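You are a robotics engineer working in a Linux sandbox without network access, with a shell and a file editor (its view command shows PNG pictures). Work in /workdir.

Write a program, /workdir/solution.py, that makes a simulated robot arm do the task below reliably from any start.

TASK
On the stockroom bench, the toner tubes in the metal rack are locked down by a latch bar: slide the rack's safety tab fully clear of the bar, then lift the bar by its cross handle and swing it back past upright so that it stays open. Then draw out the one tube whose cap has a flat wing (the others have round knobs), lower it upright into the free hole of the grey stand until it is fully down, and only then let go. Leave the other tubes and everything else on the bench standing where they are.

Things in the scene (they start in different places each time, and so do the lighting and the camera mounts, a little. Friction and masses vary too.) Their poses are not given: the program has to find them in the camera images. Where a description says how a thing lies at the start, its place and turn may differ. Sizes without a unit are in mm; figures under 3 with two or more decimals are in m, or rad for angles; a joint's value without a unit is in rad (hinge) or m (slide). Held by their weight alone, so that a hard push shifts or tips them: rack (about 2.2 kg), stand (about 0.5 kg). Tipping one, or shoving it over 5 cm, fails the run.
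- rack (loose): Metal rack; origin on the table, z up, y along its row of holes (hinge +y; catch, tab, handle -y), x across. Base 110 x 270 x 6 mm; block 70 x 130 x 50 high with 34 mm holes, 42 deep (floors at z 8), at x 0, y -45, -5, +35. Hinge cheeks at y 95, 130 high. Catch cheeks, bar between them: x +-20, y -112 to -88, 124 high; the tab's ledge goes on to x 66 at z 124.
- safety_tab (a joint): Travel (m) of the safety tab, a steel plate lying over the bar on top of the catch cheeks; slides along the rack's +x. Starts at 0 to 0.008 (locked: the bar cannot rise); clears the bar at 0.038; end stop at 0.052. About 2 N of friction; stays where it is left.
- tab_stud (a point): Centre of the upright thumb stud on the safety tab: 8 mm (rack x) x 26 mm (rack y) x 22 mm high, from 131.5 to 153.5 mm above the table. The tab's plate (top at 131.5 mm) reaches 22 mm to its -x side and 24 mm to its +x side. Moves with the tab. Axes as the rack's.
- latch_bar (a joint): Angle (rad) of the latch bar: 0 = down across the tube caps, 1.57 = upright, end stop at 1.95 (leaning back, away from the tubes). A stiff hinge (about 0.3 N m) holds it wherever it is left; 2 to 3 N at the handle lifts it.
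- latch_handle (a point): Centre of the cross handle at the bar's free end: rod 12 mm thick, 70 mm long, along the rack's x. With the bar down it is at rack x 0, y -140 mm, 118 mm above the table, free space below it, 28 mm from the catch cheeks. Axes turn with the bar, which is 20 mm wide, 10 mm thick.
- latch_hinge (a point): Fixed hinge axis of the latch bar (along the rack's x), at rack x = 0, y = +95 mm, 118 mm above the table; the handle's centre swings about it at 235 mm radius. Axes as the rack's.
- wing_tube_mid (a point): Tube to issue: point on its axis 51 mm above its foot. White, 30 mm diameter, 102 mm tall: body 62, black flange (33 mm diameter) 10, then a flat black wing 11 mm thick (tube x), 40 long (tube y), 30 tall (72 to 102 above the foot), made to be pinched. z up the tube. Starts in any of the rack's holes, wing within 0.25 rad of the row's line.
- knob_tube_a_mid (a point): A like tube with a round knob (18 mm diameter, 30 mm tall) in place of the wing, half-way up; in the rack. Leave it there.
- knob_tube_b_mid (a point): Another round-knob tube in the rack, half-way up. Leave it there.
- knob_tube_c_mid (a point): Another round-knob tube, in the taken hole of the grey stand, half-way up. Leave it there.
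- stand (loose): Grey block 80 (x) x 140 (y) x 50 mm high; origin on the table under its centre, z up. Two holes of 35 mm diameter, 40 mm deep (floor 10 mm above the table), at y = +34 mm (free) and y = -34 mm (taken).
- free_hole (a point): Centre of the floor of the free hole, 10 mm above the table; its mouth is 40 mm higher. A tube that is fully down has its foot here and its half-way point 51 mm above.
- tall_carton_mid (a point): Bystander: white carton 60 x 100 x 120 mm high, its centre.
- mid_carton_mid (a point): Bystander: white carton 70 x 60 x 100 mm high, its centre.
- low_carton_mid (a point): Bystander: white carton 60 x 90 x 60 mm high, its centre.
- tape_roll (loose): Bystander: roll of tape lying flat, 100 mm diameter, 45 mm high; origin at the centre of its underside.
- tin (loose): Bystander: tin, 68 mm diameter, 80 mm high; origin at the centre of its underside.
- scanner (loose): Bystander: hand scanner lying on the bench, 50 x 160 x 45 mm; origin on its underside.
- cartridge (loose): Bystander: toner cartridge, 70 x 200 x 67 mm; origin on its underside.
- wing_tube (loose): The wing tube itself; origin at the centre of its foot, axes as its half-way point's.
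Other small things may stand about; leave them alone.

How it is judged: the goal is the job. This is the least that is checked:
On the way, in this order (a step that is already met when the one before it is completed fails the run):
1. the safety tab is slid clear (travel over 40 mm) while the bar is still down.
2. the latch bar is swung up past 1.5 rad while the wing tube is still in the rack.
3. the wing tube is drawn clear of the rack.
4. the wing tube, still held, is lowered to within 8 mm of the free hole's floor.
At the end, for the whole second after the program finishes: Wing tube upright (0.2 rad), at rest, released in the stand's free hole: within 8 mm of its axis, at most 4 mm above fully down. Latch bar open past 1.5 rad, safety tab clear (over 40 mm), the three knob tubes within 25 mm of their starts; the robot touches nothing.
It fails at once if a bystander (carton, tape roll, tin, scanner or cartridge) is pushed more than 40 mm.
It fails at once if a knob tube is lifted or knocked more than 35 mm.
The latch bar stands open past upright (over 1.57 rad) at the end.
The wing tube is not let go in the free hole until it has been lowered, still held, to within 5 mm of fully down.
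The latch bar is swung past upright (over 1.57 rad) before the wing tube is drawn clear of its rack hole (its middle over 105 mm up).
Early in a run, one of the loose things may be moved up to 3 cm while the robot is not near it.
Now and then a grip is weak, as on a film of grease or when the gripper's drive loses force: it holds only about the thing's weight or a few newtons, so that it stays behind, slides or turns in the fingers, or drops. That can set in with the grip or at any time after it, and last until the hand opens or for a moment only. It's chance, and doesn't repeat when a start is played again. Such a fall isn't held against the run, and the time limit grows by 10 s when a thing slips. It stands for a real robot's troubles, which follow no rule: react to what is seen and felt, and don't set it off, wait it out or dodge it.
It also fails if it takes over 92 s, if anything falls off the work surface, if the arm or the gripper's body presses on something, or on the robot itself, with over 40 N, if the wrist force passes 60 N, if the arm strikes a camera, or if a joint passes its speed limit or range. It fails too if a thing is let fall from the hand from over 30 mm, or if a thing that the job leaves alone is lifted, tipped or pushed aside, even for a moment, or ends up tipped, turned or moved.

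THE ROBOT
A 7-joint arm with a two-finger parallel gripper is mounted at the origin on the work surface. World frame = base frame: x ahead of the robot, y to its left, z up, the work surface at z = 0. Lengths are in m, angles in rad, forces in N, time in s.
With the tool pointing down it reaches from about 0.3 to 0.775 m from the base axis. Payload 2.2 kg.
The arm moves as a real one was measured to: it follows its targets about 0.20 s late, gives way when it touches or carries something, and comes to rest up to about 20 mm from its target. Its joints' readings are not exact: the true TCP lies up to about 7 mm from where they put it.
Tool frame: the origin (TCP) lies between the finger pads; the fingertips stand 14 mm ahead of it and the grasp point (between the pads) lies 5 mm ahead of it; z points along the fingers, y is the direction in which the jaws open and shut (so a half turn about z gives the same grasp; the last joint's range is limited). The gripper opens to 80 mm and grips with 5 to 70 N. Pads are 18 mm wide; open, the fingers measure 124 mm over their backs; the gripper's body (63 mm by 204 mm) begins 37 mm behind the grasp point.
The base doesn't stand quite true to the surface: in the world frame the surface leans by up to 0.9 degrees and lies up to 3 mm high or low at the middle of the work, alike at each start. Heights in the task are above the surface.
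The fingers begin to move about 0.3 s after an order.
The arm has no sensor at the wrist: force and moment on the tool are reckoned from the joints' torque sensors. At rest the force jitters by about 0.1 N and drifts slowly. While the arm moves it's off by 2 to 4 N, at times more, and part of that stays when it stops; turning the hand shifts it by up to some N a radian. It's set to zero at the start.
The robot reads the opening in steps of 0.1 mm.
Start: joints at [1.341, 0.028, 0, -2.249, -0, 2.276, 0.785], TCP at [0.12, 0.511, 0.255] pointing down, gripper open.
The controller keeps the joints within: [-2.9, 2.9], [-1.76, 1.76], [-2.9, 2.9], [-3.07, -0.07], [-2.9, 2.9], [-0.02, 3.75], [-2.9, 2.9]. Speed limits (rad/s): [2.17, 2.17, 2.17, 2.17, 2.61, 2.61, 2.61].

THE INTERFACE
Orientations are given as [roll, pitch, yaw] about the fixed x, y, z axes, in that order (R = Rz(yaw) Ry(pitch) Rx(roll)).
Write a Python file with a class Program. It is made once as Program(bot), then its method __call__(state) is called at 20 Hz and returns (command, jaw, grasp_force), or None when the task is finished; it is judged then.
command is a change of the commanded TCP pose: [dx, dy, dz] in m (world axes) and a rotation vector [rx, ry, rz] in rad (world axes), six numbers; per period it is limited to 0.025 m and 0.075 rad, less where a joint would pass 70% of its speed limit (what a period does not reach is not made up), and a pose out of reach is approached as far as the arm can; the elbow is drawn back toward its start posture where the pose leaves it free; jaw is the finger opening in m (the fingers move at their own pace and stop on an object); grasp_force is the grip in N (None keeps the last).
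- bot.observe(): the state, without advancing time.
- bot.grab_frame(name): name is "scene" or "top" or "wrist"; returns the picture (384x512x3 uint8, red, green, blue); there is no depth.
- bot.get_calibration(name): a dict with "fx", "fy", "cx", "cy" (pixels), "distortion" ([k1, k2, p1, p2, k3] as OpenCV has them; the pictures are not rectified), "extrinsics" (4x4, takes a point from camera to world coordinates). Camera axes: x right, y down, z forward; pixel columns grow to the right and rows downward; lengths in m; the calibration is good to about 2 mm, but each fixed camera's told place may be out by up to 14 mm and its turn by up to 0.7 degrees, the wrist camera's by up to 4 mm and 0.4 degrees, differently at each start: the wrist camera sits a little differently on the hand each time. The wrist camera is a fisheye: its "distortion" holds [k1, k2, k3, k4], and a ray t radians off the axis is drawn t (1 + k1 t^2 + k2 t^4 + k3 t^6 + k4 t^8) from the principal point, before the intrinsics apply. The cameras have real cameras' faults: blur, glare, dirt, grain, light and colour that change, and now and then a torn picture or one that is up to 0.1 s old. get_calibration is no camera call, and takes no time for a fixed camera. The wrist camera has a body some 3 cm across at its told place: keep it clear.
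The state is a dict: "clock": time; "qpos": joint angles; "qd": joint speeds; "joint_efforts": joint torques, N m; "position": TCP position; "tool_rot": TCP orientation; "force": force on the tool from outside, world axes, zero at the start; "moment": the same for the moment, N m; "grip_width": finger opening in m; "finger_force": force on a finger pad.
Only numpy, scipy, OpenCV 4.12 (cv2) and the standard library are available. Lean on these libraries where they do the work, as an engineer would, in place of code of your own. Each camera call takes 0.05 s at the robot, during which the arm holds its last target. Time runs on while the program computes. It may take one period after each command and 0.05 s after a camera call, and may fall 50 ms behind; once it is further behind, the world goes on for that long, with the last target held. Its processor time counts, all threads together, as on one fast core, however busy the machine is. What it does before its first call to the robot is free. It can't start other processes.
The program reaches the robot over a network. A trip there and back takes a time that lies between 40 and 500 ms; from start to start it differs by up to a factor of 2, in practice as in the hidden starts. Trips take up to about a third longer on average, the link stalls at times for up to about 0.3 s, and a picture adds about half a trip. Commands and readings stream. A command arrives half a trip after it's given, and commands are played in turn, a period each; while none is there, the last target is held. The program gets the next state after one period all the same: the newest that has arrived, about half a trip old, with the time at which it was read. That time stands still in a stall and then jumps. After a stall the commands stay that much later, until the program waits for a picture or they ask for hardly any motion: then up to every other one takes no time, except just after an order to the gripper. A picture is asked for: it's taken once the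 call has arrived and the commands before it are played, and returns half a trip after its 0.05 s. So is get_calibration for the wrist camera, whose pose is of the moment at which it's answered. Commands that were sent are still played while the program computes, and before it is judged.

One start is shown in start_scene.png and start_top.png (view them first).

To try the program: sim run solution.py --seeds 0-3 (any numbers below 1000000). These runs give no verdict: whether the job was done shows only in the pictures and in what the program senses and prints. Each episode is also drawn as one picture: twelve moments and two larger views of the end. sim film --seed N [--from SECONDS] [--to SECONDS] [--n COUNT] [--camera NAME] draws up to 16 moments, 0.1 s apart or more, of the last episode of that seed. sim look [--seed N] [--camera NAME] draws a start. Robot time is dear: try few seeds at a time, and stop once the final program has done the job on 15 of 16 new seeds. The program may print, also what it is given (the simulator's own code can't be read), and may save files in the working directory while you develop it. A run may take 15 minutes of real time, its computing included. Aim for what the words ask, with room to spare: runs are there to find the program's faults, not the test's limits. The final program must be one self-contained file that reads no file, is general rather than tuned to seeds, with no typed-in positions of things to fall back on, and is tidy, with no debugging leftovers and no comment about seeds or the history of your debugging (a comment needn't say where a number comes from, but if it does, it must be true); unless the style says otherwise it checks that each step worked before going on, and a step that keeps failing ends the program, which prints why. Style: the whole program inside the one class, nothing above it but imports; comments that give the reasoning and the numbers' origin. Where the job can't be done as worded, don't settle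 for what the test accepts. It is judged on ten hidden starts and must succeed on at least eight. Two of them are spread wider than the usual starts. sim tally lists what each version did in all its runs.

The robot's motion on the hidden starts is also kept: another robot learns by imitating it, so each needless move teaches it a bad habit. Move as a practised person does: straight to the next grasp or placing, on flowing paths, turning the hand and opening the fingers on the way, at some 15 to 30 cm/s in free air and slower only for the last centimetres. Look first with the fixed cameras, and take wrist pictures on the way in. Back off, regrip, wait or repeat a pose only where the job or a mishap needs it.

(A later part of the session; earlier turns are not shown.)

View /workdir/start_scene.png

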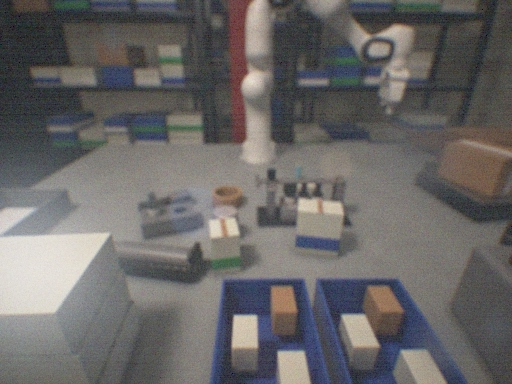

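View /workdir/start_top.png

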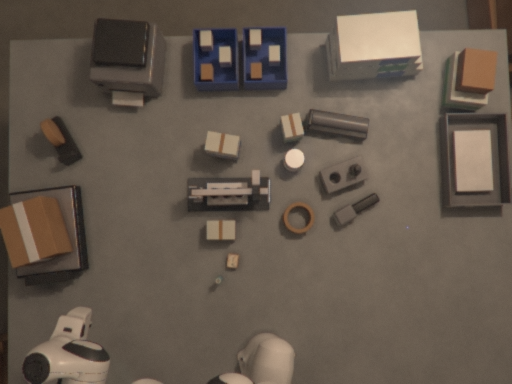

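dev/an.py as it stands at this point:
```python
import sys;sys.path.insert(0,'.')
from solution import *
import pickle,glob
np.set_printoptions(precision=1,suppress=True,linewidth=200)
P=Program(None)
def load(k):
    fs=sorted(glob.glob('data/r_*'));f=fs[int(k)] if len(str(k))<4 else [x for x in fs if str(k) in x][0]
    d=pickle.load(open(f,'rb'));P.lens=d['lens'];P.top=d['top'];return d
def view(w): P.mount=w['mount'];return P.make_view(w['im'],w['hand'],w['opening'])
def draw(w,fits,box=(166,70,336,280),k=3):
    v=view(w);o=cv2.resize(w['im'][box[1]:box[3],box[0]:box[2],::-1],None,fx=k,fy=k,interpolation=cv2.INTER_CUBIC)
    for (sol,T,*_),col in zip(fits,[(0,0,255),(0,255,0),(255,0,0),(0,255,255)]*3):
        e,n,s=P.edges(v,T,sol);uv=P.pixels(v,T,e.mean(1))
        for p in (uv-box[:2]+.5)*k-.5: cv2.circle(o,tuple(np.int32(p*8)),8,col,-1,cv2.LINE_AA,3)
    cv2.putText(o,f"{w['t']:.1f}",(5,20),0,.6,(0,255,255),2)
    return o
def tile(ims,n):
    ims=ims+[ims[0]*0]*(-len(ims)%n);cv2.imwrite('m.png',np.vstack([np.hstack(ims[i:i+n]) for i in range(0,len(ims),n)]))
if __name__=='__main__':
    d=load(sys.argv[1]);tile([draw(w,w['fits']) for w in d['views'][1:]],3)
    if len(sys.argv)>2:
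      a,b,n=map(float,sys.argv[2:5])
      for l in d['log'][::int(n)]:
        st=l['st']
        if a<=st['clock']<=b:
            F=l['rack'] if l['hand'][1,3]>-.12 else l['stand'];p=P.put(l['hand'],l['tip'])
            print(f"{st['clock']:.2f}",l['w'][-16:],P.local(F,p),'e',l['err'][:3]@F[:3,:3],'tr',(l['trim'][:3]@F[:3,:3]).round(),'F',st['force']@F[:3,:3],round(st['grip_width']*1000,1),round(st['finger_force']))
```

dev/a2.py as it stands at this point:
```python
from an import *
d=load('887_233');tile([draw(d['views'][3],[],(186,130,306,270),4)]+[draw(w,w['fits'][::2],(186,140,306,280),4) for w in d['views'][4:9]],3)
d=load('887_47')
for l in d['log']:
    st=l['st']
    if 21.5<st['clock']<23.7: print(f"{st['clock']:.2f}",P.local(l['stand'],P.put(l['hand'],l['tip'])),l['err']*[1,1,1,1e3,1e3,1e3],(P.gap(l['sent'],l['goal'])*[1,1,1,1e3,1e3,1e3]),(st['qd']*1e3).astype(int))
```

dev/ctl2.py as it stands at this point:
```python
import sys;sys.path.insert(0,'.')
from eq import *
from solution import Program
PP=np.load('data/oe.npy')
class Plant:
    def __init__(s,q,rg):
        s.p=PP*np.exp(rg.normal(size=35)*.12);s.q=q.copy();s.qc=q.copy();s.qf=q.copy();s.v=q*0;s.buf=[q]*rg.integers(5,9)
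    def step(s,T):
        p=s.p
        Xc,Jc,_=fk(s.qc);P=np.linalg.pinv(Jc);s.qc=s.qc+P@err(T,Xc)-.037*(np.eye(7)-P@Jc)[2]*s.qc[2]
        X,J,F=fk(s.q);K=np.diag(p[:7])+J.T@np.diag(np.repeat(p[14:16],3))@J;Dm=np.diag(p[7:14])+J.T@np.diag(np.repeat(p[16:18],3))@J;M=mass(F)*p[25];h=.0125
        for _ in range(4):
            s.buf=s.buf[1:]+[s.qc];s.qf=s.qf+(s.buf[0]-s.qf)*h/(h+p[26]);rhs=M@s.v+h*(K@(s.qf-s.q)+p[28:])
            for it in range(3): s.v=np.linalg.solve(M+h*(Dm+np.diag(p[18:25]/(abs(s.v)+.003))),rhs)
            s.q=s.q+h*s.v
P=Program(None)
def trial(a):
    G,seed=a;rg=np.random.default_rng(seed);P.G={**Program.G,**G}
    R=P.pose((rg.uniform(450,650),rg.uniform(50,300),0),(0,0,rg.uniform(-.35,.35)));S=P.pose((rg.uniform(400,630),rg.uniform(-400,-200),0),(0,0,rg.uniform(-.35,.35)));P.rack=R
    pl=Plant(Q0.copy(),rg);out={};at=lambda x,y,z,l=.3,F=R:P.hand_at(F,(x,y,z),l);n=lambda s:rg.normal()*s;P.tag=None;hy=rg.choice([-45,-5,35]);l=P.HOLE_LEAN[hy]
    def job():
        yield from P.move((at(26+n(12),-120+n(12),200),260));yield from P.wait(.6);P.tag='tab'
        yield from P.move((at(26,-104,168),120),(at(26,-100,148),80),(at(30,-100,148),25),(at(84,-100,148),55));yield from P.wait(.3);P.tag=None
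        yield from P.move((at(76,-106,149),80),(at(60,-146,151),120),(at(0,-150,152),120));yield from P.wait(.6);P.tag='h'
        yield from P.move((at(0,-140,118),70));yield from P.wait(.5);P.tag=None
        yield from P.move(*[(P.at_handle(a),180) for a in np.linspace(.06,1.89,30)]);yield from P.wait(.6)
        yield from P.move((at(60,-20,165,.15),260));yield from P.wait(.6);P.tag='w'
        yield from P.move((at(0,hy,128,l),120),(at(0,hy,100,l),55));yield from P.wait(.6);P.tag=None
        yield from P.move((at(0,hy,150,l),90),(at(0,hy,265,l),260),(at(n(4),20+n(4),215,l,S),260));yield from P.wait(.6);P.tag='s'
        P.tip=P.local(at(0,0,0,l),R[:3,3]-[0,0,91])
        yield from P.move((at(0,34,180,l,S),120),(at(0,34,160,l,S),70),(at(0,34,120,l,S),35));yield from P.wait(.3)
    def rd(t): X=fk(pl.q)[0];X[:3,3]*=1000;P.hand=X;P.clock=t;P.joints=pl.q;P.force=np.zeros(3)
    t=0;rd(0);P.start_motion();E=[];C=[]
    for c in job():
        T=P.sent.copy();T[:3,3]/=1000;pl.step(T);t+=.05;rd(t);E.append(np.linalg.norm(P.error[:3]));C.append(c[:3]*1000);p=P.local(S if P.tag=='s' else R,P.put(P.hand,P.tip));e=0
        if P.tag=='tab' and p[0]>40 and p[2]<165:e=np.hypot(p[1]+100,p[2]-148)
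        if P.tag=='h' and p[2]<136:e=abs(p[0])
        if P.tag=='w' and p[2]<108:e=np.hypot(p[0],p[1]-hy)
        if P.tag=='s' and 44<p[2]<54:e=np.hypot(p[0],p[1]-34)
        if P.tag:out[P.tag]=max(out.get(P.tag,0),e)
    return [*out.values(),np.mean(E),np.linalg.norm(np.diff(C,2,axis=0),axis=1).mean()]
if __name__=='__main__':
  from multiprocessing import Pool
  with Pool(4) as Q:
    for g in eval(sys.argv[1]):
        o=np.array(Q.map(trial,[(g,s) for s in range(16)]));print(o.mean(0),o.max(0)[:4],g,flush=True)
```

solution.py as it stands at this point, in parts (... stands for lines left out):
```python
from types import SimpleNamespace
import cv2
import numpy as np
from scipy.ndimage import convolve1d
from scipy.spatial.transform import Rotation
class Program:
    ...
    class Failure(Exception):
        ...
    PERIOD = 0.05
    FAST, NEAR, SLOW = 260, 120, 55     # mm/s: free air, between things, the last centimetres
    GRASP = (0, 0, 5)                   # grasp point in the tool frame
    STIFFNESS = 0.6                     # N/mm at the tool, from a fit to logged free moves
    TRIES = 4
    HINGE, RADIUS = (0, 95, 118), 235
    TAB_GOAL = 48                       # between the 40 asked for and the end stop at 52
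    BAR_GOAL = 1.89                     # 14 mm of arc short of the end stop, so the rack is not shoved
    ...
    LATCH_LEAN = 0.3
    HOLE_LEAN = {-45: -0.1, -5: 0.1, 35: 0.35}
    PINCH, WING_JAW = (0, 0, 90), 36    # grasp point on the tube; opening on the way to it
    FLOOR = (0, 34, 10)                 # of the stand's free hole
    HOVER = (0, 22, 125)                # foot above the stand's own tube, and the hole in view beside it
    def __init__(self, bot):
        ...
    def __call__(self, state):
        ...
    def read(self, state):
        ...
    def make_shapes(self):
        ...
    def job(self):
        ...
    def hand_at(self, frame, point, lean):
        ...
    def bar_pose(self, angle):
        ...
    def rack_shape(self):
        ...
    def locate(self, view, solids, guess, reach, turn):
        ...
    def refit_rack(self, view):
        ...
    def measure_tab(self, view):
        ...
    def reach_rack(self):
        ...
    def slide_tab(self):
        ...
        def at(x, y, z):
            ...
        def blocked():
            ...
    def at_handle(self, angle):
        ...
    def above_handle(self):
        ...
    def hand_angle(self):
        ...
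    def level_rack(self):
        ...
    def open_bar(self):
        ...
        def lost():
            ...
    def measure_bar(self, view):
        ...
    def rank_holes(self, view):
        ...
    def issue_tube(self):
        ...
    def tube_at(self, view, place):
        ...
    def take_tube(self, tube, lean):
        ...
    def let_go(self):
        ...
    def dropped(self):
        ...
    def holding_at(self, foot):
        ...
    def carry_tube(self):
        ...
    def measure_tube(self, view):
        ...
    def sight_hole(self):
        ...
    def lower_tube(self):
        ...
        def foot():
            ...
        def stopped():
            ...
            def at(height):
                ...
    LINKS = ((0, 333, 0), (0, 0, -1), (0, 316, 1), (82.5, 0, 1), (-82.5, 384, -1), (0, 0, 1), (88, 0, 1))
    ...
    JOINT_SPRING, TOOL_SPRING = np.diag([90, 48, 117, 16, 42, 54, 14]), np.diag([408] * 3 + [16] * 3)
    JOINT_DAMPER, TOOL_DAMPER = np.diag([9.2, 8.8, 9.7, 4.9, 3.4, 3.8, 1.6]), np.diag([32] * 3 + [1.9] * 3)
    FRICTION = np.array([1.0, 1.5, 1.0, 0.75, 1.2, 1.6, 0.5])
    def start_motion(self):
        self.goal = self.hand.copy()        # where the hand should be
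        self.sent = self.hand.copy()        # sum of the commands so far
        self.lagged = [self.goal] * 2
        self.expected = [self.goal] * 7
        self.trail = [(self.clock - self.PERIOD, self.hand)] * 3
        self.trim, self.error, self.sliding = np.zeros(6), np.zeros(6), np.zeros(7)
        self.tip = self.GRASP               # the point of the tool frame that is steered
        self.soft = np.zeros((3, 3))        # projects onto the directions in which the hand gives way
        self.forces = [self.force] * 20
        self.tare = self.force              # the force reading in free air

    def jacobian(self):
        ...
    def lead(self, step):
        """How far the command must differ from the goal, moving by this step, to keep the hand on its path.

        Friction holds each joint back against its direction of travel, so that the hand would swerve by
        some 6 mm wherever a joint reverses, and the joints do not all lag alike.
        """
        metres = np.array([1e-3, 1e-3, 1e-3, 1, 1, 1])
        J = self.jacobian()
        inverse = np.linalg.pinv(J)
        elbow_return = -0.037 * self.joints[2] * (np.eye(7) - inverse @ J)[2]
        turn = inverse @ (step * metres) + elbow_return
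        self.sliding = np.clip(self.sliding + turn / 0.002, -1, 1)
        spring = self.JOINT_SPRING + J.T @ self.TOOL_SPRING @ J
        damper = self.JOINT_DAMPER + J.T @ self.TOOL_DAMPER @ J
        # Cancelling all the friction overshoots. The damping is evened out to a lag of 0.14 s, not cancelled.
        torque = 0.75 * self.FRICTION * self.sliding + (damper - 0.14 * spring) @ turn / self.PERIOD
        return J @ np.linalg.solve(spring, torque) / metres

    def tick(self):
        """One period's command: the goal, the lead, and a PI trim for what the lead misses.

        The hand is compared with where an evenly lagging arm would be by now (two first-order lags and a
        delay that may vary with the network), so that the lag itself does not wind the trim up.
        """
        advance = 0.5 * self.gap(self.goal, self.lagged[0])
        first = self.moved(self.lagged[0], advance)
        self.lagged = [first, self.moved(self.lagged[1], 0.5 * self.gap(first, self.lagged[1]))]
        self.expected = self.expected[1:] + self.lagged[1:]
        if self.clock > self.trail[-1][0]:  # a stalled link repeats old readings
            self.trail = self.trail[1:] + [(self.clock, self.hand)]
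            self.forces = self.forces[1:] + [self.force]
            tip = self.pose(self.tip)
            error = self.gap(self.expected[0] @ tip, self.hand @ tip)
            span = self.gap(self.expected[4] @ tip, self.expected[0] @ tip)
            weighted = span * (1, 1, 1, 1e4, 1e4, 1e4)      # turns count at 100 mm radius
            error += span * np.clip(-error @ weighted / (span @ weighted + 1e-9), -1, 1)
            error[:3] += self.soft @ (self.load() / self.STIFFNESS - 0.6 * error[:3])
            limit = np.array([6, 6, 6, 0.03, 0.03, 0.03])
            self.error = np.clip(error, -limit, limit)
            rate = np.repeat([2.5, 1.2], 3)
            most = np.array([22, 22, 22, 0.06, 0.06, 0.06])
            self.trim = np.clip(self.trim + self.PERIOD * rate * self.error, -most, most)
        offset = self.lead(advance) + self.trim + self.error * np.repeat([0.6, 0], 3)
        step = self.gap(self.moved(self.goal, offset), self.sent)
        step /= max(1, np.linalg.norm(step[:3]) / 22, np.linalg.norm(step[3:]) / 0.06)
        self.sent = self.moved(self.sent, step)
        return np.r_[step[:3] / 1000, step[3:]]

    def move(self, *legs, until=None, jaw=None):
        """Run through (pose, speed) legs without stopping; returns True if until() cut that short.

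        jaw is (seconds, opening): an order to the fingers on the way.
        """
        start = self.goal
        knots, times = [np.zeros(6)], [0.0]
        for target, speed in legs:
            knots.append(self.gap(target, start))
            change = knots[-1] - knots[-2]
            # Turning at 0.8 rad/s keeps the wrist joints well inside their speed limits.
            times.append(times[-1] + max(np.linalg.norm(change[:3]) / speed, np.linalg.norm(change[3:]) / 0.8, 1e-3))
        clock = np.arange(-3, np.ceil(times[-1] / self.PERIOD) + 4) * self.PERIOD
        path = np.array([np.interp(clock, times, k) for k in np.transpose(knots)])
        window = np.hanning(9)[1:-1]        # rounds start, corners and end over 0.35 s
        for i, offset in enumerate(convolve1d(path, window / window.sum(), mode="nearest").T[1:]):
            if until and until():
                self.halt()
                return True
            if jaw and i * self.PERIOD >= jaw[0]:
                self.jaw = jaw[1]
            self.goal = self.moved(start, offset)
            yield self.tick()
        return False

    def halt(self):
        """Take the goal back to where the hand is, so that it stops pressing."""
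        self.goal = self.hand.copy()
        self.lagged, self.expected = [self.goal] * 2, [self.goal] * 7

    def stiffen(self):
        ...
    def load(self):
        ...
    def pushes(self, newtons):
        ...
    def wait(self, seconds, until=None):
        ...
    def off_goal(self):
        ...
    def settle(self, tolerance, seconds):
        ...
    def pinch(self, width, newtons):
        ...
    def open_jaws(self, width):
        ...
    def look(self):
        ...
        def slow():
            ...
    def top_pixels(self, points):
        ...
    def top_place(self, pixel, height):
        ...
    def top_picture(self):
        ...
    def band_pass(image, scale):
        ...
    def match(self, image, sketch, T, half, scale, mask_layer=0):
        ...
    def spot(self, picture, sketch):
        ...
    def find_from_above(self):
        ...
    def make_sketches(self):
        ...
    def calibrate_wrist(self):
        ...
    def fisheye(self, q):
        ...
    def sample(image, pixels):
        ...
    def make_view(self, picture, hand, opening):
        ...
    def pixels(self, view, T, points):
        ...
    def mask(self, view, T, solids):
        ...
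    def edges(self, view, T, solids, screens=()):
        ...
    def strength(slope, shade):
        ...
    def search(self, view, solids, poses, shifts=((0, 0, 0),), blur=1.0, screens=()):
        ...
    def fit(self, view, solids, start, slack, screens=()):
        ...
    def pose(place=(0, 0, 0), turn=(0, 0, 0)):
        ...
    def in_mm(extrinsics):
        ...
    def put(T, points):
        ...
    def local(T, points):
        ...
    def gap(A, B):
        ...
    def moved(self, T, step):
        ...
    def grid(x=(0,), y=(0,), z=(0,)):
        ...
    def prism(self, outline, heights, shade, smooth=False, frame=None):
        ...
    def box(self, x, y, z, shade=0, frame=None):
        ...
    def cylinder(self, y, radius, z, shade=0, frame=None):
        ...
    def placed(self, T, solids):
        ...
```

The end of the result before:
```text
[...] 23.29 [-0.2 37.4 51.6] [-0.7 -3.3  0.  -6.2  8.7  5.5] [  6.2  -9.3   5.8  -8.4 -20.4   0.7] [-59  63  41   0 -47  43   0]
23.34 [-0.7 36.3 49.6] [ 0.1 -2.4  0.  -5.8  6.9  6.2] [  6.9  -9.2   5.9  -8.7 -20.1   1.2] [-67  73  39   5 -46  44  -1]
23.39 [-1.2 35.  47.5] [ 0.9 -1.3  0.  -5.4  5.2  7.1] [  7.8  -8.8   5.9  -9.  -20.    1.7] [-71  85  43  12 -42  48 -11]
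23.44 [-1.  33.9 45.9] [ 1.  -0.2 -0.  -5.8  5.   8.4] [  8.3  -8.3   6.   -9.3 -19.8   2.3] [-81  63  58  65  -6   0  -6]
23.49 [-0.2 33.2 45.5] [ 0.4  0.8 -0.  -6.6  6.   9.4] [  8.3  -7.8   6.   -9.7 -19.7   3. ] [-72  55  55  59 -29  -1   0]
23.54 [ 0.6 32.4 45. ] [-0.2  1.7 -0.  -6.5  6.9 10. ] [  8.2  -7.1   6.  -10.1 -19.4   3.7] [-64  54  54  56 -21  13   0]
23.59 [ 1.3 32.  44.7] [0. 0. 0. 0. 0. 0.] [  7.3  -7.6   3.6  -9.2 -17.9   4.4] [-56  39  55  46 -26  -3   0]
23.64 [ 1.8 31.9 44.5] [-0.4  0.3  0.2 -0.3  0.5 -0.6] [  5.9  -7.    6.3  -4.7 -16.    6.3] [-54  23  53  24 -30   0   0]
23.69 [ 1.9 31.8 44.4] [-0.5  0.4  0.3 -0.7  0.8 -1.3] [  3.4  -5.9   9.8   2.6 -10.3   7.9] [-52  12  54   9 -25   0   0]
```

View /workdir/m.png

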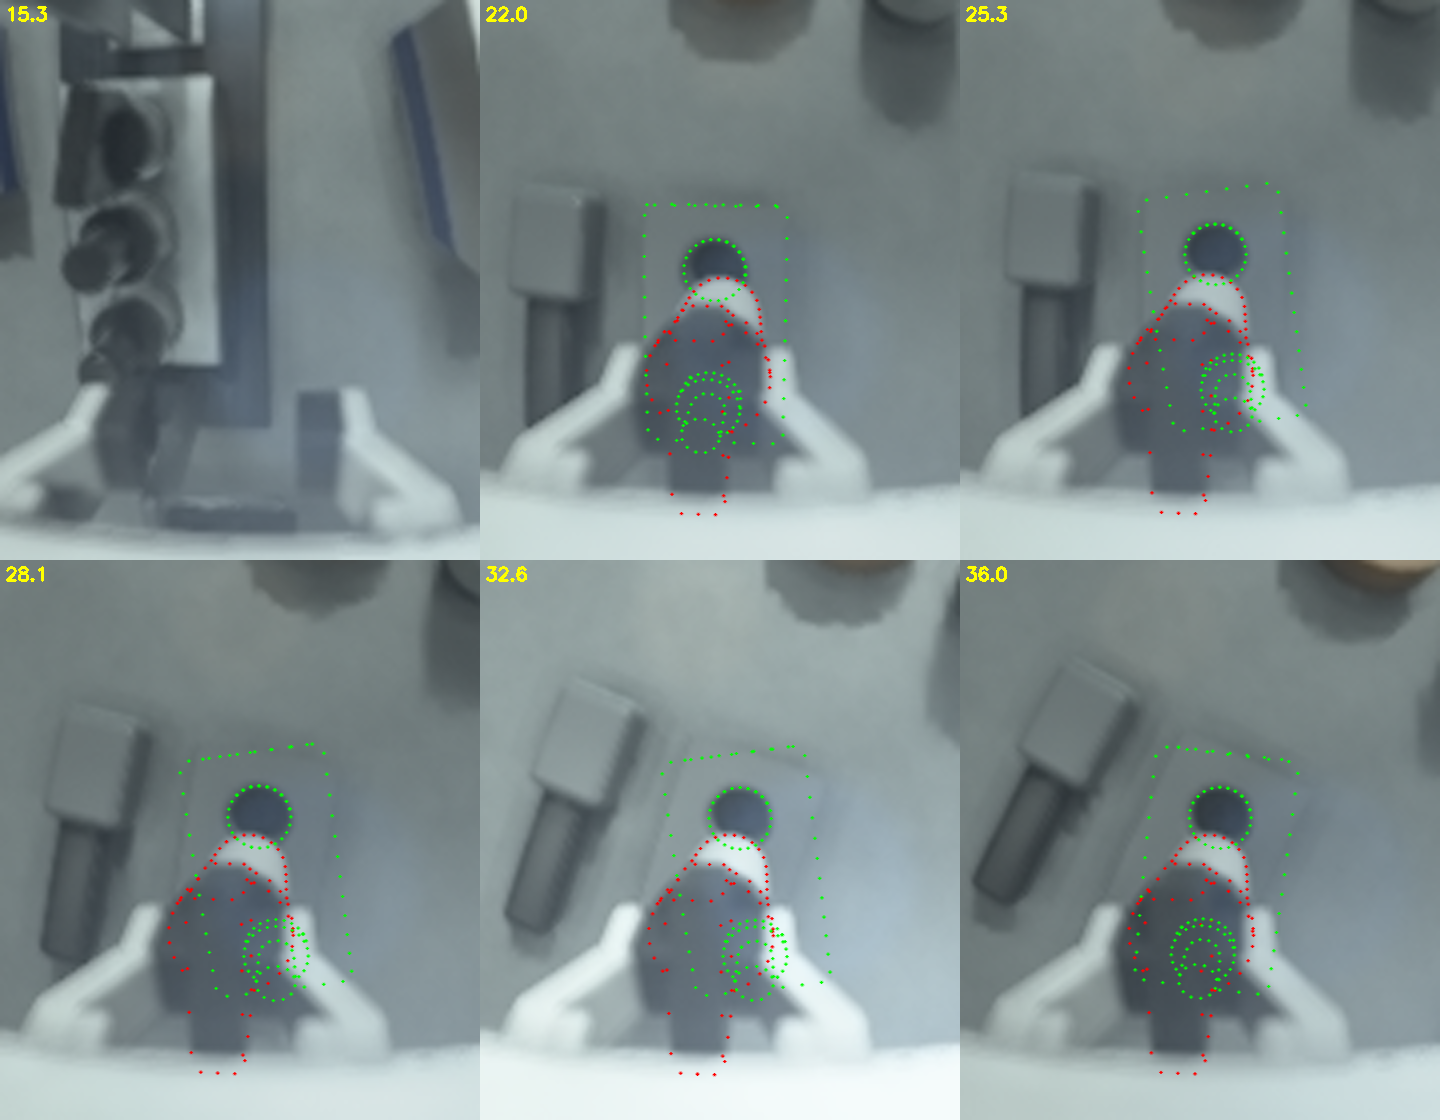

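```bash
cd /workdir; cat > dev/a3.py <<'E'
from an import *
for k in ('_320','887_47','887_233'):
    d=load(k);held=None;print(k)
    for w in d['views'][4:6 if k=='_320' else 99]:
        v=view(w)
        if held is None: held=w['held'];S=w['stand']
        pivot=P.pose(P.PINCH);sh=P.placed(np.linalg.inv(pivot),P.wing_tube)
        T,q=P.fit(v,sh,v.hand@held@pivot,(1,2,2,.03,.015,.02));T=T@np.linalg.inv(pivot);P.mask(v,T,P.wing_tube)
        r=np.arange(-40,41,2);sc,S2=P.search(v,P.hole,[S],P.grid(r,r));S2,q2=P.fit(v,P.hole,S2,(5,5,1,0,0,0))
        print(f"{w['t']:.1f}",P.local(v.hand,T[:3,3]),round(q,2),'foot',T[:3,3],'hole',P.put(S2,(0,34,50)),round(sc,2),round(q2,2),P.sample(v.clear,P.pixels(v,S2,P.hole[0].corners)).mean().round(2))
        tip=P.local(v.hand,T[:3,3]);L=[l for l in d['log'] if w['t']<l['st']['clock']<w['t']+4]
        F=np.array([P.put(l['hand'],tip) for l in L]);i=np.argmax(F[:,2]<54)
        if i: print('      at mouth',F[i],'lowest',F[F[:,2].argmin()])
E
python3 dev/a3.py; cp data/oe.npy data/oe0.npy; OMP_NUM_THREADS=1 python3 dev/oe.py
```

```text
_320
21.4 [-6.  -2.6 97.6] 0.66 foot [ 419.9 -343.5  126.6] hole [ 419.8 -332.8   50. ] 0.91 0.89 0.76
      at mouth [ 418.2 -333.    53.3] lowest [ 418.7 -332.2   46.9]
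23.6 [-6.9 -2.  97.7] 0.72 foot [ 420.4 -335.2   59.9] hole [ 422.4 -333.4   50. ] 0.77 1.0 0.43
      at mouth [ 418.6 -333.9   53.2] lowest [ 419.1 -333.1   46.8]
887_47
21.1 [-32.   -1.7  92.9] 0.59 foot [ 577.1 -219.9  119.7] hole [ 573.6 -216.8   50. ] 0.83 1.0 0.49
      at mouth [ 578.8 -197.8   53.9] lowest [ 579.4 -203.7   46.8]
25.1 [-32.3  -3.   92. ] 0.62 foot [ 572.7 -213.7  131.1] hole [ 575.9 -212.1   50. ] 0.41 0.12 0.09
      at mouth [ 577.5 -199.9   53.9] lowest [ 578.8 -200.7   48.4]
26.4 [-30.8  -2.3  90.7] 0.67 foot [ 571.2 -232.3  130.3] hole [ 572.6 -213.8   50. ] 0.68 1.0 0.51
      at mouth [ 578.5 -199.2   52.4] lowest [ 579.6 -200.3   50.3]
30.0 [-32.3  -1.6  92.8] 0.48 foot [ 573.3 -210.   128.2] hole [ 586.9 -250.1   50. ] 0.23 0.5 0.28
      at mouth [ 580.3 -197.    53.8] lowest [ 582.2 -198.1   48.4]
31.0 [-32.   -1.9  92.8] 0.62 foot [ 569.8 -230.3  124.2] hole [ 572.9 -213.1   49.9] 0.68 1.0 0.51
      at mouth [ 580.1 -196.6   53.9] lowest [ 582.  -197.8   48.5]
34.9 [-31.9  -1.5  92.4] 0.43 foot [ 573.7 -209.6  128.3] hole [ 587.6 -249.1   50. ] 0.24 0.5 0.28
      at mouth [ 580.  -202.8   53.2] lowest [ 581.3 -203.6   47.5]
36.0 [-32.1  -1.8  93. ] 0.55 foot [ 570.1 -231.2  122.9] hole [ 573.3 -213.1   49.9] 0.69 1.0 0.53
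      at mouth [ 579.7 -202.6   52.6] lowest [ 581.  -203.4   46.9]
39.9 [-32.3  -1.4  92.9] 0.48 foot [ 574.7 -209.8  128.8] hole [ 587.2 -249.5   50. ] 0.26 0.38 0.25
      at mouth [ 582.9 -200.9   53.1] lowest [ 584.4 -202.3   48. ]
41.0 [-30.7  -2.1  90.8] 0.62 foot [ 568.1 -229.   129.8] hole [ 573.9 -212.9   49.9] 0.7 1.0 0.49
      at mouth [ 583.3 -201.8   53.4] lowest [ 583.6 -201.9   50.5]
44.5 [-31.9  -1.7  92.4] 0.54 foot [ 576.3 -209.4  127.4] hole [ 585.8 -250.8   50. ] 0.28 0.38 0.15
      at mouth [ 579.4 -200.    53.9] lowest [ 581.7 -201.8   48. ]
45.6 [-31.6  -2.   92.4] 0.57 foot [ 572.2 -231.9  123.3] hole [ 574.7 -213.1   49.9] 0.71 1.0 0.53
      at mouth [ 579.4 -200.2   52.4] lowest [ 581.5 -201.5   48.3]
887_233
22.0 [-32.1  -2.4  87.8] 0.74 foot [ 473.6 -306.7  123.4] hole [ 462.9 -298.8   50.1] 0.79 0.95 0.6
      at mouth [ 463.6 -298.6   53.6] lowest [ 463.7 -298.5   51.5]
25.3 [-30.9   0.   88.2] 0.84 foot [ 463.6 -309.1  127.8] hole [ 465.4 -296.5   49.9] 0.83 1.0 0.7
      at mouth [ 465.4 -298.5   53.7] lowest [ 465.4 -298.5   53.7]
28.1 [-30.9   0.2  88.2] 0.84 foot [ 464.6 -308.3  122.5] hole [ 465.2 -296.5   50.1] 0.82 1.0 0.68
      at mouth [ 464.8 -294.5   53.3] lowest [ 465.1 -294.2   17.8]
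32.6 [-31.    0.4  88.2] 0.81 foot [ 466.8 -308.   125.1] hole [ 465.4 -297.5   50. ] 0.83 0.96 0.67
      at mouth [ 467.  -299.    53.9] lowest [ 467.2 -299.2   53.6]
36.0 [-31.1   0.5  88.2] 0.84 foot [ 468.5 -307.9  126.3] hole [ 465.8 -297.6   50. ] 0.85 0.96 0.68
      at mouth [ 469.  -297.4   53.4] lowest [ 469.  -297.4   53.4]
37.2 [-31.    0.3  88.1] 0.75 foot [ 479.  -343.3  145.7] hole [ 466.3 -297.1   49.7] 0.94 1.0 1.0
      at mouth [ 468.8 -297.4   53.5] lowest [ 468.8 -297.4   53.5]
40.3 [-30.9   0.3  88.1] 0.82 foot [ 465.8 -308.9  121.8] hole [ 465.4 -296.7   50. ] 0.81 0.96 0.71
      at mouth [ 463.7 -297.5   53.3] lowest [ 463.4 -297.8   17.9]
[0.82 1.24 1.52 0.85 0.47 0.37 1.67] [0.45 0.77 0.98 0.5  0.31 0.23 0.98] 
 [107.33  55.82 117.83  19.66  62.45  75.88  17.85  12.37  10.58   9.53   5.97   5.07   6.84   2.16 469.58  19.6   37.98   2.41] 
 [1.31 1.65 1.57 0.9  1.77 2.07 0.62 1.42 0.08 0.  ] 0.06461981258037836 [-1.45  1.29  3.34 -1.25 -0.36 -0.5   0.06]
```

```bash
cd /workdir; cat > dev/a4.py <<'E'
from an import *
def tr(k,a,b,tip,n=1):
  d=load(k);print(k)
  for l in d['log'][::n]:
    st=l['st']
    if a<st['clock']<b: print(f"{st['clock']:.2f}",l['w'][-14:],P.put(l['hand'],tip),P.put(l['goal'],tip),st['force'],round(st['grip_width']*1e3,1))
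if __name__=='__main__':
  tr('887_233',21.0,22.2,(-31,0,88.2),2);tr('887_233',29.4,31.1,(-31,0,88.2),1);tr('887_233',23.2,24.2,(-31,0,88.2),2);tr('_320',24.05,24.6,(-6.9,-2,97.7))
E
python3 dev/a4.py; sed -i 's/P.G={\*\*Program.G,\*\*G}/P.G={**dict(a=.5,b=.5,ff=.75,tau=.14,ki=2.5,kp=.6,kr=1.2,n=7,win=7,acc=0),**G}/; s/from solution import Program/exec(open("dev\/param.py").read())/' dev/ctl2.py
cat > dev/param.py <<'E'
src=open('solution.py').read()
for a,b in [("0.75 * self.FRICTION","self.G['ff'] * self.FRICTION"),("0.14 * spring","self.G['tau'] * spring"),("advance = 0.5","advance = self.G['a']"),("0.5 * self.gap(first","self.G['b'] * self.gap(first"),("[2.5, 1.2]","[self.G['ki'],self.G['kr']]"),("[0.6, 0]","[self.G['kp'],0]"),("[self.goal] * 7","[self.goal] * self.G['n']"),("np.hanning(9)","np.hanning(self.G['win']+2)"),("np.arange(-3, np.ceil(times[-1] / self.PERIOD) + 4)","np.arange(-(self.G['win']//2), np.ceil(times[-1] / self.PERIOD) + self.G['win']//2+1)")]:
    assert a in src,a; src=src.replace(a,b)
exec(src)
E
OMP_NUM_THREADS=1 python3 dev/ctl2.py "[{},dict(kp=0),dict(kp=.25),dict(kp=.25,ki=1.8),dict(kp=.25,win=11),dict(kp=.25,win=13),dict(win=11),dict(kp=.25,win=11,a=.7,b=.7,n=8),dict(kp=.25,win=11,ff=.9)]"
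```

```text
887_233
21.03 arry_tube/move [ 483.8 -244.5  135. ] [ 474.6 -304.   125.3] [ 0.7 -0.4 -2.6] 10.9
21.13 arry_tube/move [ 480.2 -268.8  131. ] [ 474.3 -305.6  125. ] [-0.5 -1.  -1.5] 10.9
21.23 hole/look/wait [ 476.5 -289.7  127. ] [ 474.3 -305.6  125. ] [-0.8 -1.  -2.1] 10.9
21.33 hole/look/wait [ 473.  -303.6  123.7] [ 474.3 -305.6  125. ] [-1.1 -2.3 -1.7] 10.9
21.43 hole/look/wait [ 471.4 -309.4  122.1] [ 474.3 -305.6  125. ] [ 0.4 -0.9 -2.7] 10.9
21.53 hole/look/wait [ 472.7 -309.9  122.4] [ 474.3 -305.6  125. ] [ 0.2 -0.7 -1.1] 10.9
21.63 hole/look/wait [ 475.6 -307.6  123.2] [ 474.3 -305.6  125. ] [ 0.5 -3.3 -0. ] 10.9
21.73 hole/look/wait [ 477.6 -304.6  123.3] [ 474.3 -305.6  125. ] [-1.  -0.7 -0.5] 10.9
21.83 hole/look/wait [ 478.1 -303.   123. ] [ 474.3 -305.6  125. ] [ 1.1 -1.8 -2.4] 10.9
22.11 ower_tube/move [ 474.6 -308.7  124.5] [ 474.1 -305.4  123.9] [ 1.  -0.6 -1.1] 10.9
887_233
29.45 ower_tube/move [ 464.7 -294.7   52.4] [ 464.8 -294.3   51.9] [-0.9 -1.2  0.4] 10.7
29.50 ower_tube/move [ 464.7 -294.7   52.1] [ 464.8 -294.3   50.2] [-0.8 -1.6  0.3] 10.7
29.55 ower_tube/move [ 464.8 -294.8   52.1] [ 464.8 -294.3   48.3] [-1.  -1.2  0.2] 10.7
29.60 ower_tube/move [ 464.9 -294.9   52.1] [ 464.8 -294.3   46.4] [-1.  -0.9  0.2] 10.7
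29.65 ower_tube/move [ 465.  -295.    52.1] [ 464.8 -294.3   44.2] [-0.7 -1.4 -0. ] 10.7
29.70 ower_tube/move [ 465.1 -295.1   52.1] [ 464.8 -294.3   41.7] [-0.1 -1.2 -0.1] 10.7
29.75 ower_tube/move [ 465.1 -295.3   51.7] [ 464.8 -294.3   39.1] [-1.4 -1.2  0.1] 10.7
29.80 ower_tube/move [ 465.  -295.3   50.9] [ 464.8 -294.3   36.4] [-0.8 -1.8  0.4] 10.7
29.85 ower_tube/move [ 464.9 -295.4   49.7] [ 464.8 -294.3   33.6] [-1.2 -1.8 -0.6] 10.7
29.90 ower_tube/move [ 464.6 -295.4   47.9] [ 464.8 -294.3   30.9] [-1.5 -0.7 -2. ] 10.7
29.95 ower_tube/move [ 464.4 -295.3   45.7] [ 464.8 -294.3   28.1] [ 0.4 -1.6 -0.1] 10.7
30.00 ower_tube/move [ 464.  -295.3   43.2] [ 464.8 -294.3   25.4] [-1.  -1.6 -0.4] 10.7
30.05 ower_tube/move [ 463.8 -295.2   40.4] [ 464.8 -294.3   22.7] [ 0.5 -0.7 -0.5] 10.7
30.10 ower_tube/move [ 463.6 -295.1   37.6] [ 464.8 -294.3   20. ] [ 1.2 -0.5 -2.4] 10.7
30.15 ower_tube/move [ 463.6 -294.9   34.7] [ 464.8 -294.3   17.6] [ 1.4 -0.3 -2.2] 10.7
30.20 ower_tube/move [ 463.6 -294.8   31.8] [ 464.8 -294.4   15.6] [ 0.4  0.1 -1. ] 10.7
30.25 ower_tube/move [ 463.7 -294.7   28.9] [ 464.8 -294.4   13.9] [-0.3 -0.4  0. ] 10.7
30.30 ower_tube/move [ 463.8 -294.5   26.1] [ 464.8 -294.4   12.5] [-0.1 -0.8 -1. ] 10.7
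30.35 ower_tube/move [ 463.9 -294.4   23.3] [ 464.8 -294.4   11.2] [ 1.2  0.2 -0.2] 10.7
30.40 ower_tube/move [ 463.9 -294.3   20.6] [ 464.8 -294.4    9.9] [-0.3 -0.4 -1.7] 10.7
30.45 ower_tube/move [ 463.9 -294.2   18.1] [ 464.8 -294.4    8.7] [-0.6 -1.2 -1.9] 10.7
30.50 ower_tube/move [ 464.7 -294.1   17.9] [ 464.8 -294.4    7.4] [-1.1 -1.5  1.6] 10.7
30.55 ower_tube/move [ 464.9 -294.1   17.9] [ 464.8 -294.4    6.2] [-1.6 -1.1  1.9] 10.7
30.60 ower_tube/move [ 464.9 -294.1   17.9] [ 464.8 -294.4    5. ] [-1.8 -1.1  2.3] 10.7
30.65 ower_tube/move [ 464.9 -294.2   17.8] [ 464.8 -294.4    3.8] [-1.8 -1.1  3.3] 10.7
30.70 ower_tube/move [ 464.9 -294.2   17.8] [ 464.8 -294.4    2.8] [-1.8 -0.7  4.1] 10.7
30.75 ower_tube/move [ 464.9 -294.2   17.8] [ 464.9 -294.2   17.9] [-1.7 -0.6  4.8] 10.7
30.80 ower_tube/move [ 464.9 -294.2   17.8] [ 464.9 -294.2   18.6] [-1.6 -0.3  5.6] 10.7
30.85 ower_tube/move [ 465.  -294.2   17.8] [ 464.9 -294.2   20.1] [-1.7 -0.4  6.1] 10.7
30.90 ower_tube/move [ 465.  -294.2   17.8] [ 464.9 -294.2   22.6] [-1.6 -0.7  5.6] 10.7
30.95 ower_tube/move [ 465.1 -294.3   17.9] [ 464.9 -294.2   25.9] [-0.9 -1.5  0.9] 10.7
31.00 ower_tube/move [ 465.1 -294.3   17.9] [ 464.9 -294.2   29.8] [-1.1 -1.8 -0.3] 10.7
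31.05 ower_tube/move [ 465.1 -294.3   18.1] [ 464.9 -294.2   33.8] [ 0.5 -2.  -2.4] 10.7
887_233
23.21 ower_tube/move [ 466.5 -297.3   60.8] [ 465.5 -298.1   54.5] [ 0.9  0.1 -0.9] 10.9
23.31 ower_tube/move [ 466.6 -297.1   56.7] [ 465.5 -298.1   52.7] [-1.1 -0.4 -1.4] 10.9
23.41 ower_tube/move [ 466.  -297.5   55. ] [ 465.5 -298.1   49.6] [-1.  -0.6 -1.2] 10.9
23.51 ower_tube/move [ 465.8 -297.8   54.7] [ 465.5 -298.1   45.8] [-0.8 -1.8  0.1] 10.9
23.61 ower_tube/move [ 466.1 -297.7   54.3] [ 465.5 -298.1   41.1] [-0.3 -0.7 -0.6] 10.9
23.71 ower_tube/move [ 466.2 -297.7   52.6] [ 465.5 -298.1   35.8] [-0.7 -0.8 -0.2] 10.9
23.81 ower_tube/move [ 466.4 -297.6   51.6] [ 466.4 -297.7   51.7] [-3.2 -1.4  7.2] 10.9
23.91 ower_tube/move [ 466.3 -297.9   51.6] [ 466.3 -297.7   53.9] [-1.6  0.1  9.8] 10.9
24.01 ower_tube/move [ 466.5 -297.9   51.9] [ 466.  -297.9   59.8] [-0.   0.   1.7] 10.9
24.11 ower_tube/move [ 466.7 -298.    52.2] [ 465.6 -298.5   68.4] [ 0.5 -0.2 -0.1] 10.9
_320
24.10 ssue_tube/move [ 419.  -334.1   55.1] [ 419.9 -333.7   40.6] [ 0.1  0.4 -1.5] 10.7
24.15 ssue_tube/move [ 418.6 -333.9   53.2] [ 419.9 -333.7   38.4] [-0.1  1.2 -0.7] 10.7
24.20 ssue_tube/wait [ 418.7 -333.9   51.3] [ 418.7 -333.9   51.3] [-1.1  0.5  9.4] 10.7
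24.25 ssue_tube/wait [ 419.4 -334.    51. ] [ 418.7 -333.9   51.3] [0.5 0.6 0.4] 10.7
24.30 ssue_tube/wait [ 419.6 -333.7   49.8] [ 418.7 -333.9   51.3] [-1.1 -0.8 -0.8] 10.7
24.35 ssue_tube/wait [ 419.5 -333.4   47.9] [ 418.7 -333.9   51.3] [ 1.2 -0.7 -1.4] 10.7
24.40 ssue_tube/wait [ 419.1 -333.1   46.8] [ 418.7 -333.9   51.3] [ 0.1 -0.8 -0.1] 10.7
24.45 ssue_tube/wait [ 419.1 -333.2   46.9] [ 418.7 -333.9   51.3] [-1.  -0.9  0.1] 10.7
24.50 ssue_tube/wait [ 419.  -333.4   46.9] [ 418.7 -333.9   51.3] [-1.3  0.1 -0.3] 10.7
24.55 ssue_tube/wait [ 419.  -333.5   47.1] [ 418.7 -333.9   51.3] [-1.   1.2 -0.3] 10.7
[2.04 1.46 1.59 0.8  1.93 0.69] [3.59 2.32 2.5  1.66] {}
[2.38 1.65 2.78 1.27 2.43 0.62] [4.15 2.61 4.05 3.46] {'kp': 0}
[2.1  1.53 2.06 0.8  2.12 0.64] [3.77 2.49 3.23 2.32] {'kp': 0.25}
[1.76 1.44 1.82 0.67 1.94 0.64] [3.4  2.44 2.79 1.4 ] {'kp': 0.25, 'ki': 1.8}
[1.96 1.63 2.1  0.82 2.05 0.51] [3.38 2.73 3.42 2.97] {'kp': 0.25, 'win': 11}
[1.87 1.67 2.1  0.81 2.   0.46] [3.1  2.8  3.54 3.12] {'kp': 0.25, 'win': 13}
[1.83 1.5  1.67 0.64 1.81 0.54] [3.51 2.54 2.48 2.04] {'win': 11}
[1.64 1.45 1.92 0.75 1.93 0.52] [2.85 2.49 3.19 2.79] {'kp': 0.25, 'win': 11, 'a': 0.7, 'b': 0.7, 'n': 8}
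[2.1  2.3  2.65 1.05 2.43 0.59] [3.4  3.99 4.31 3.47] {'kp': 0.25, 'win': 11, 'ff': 0.9}
```

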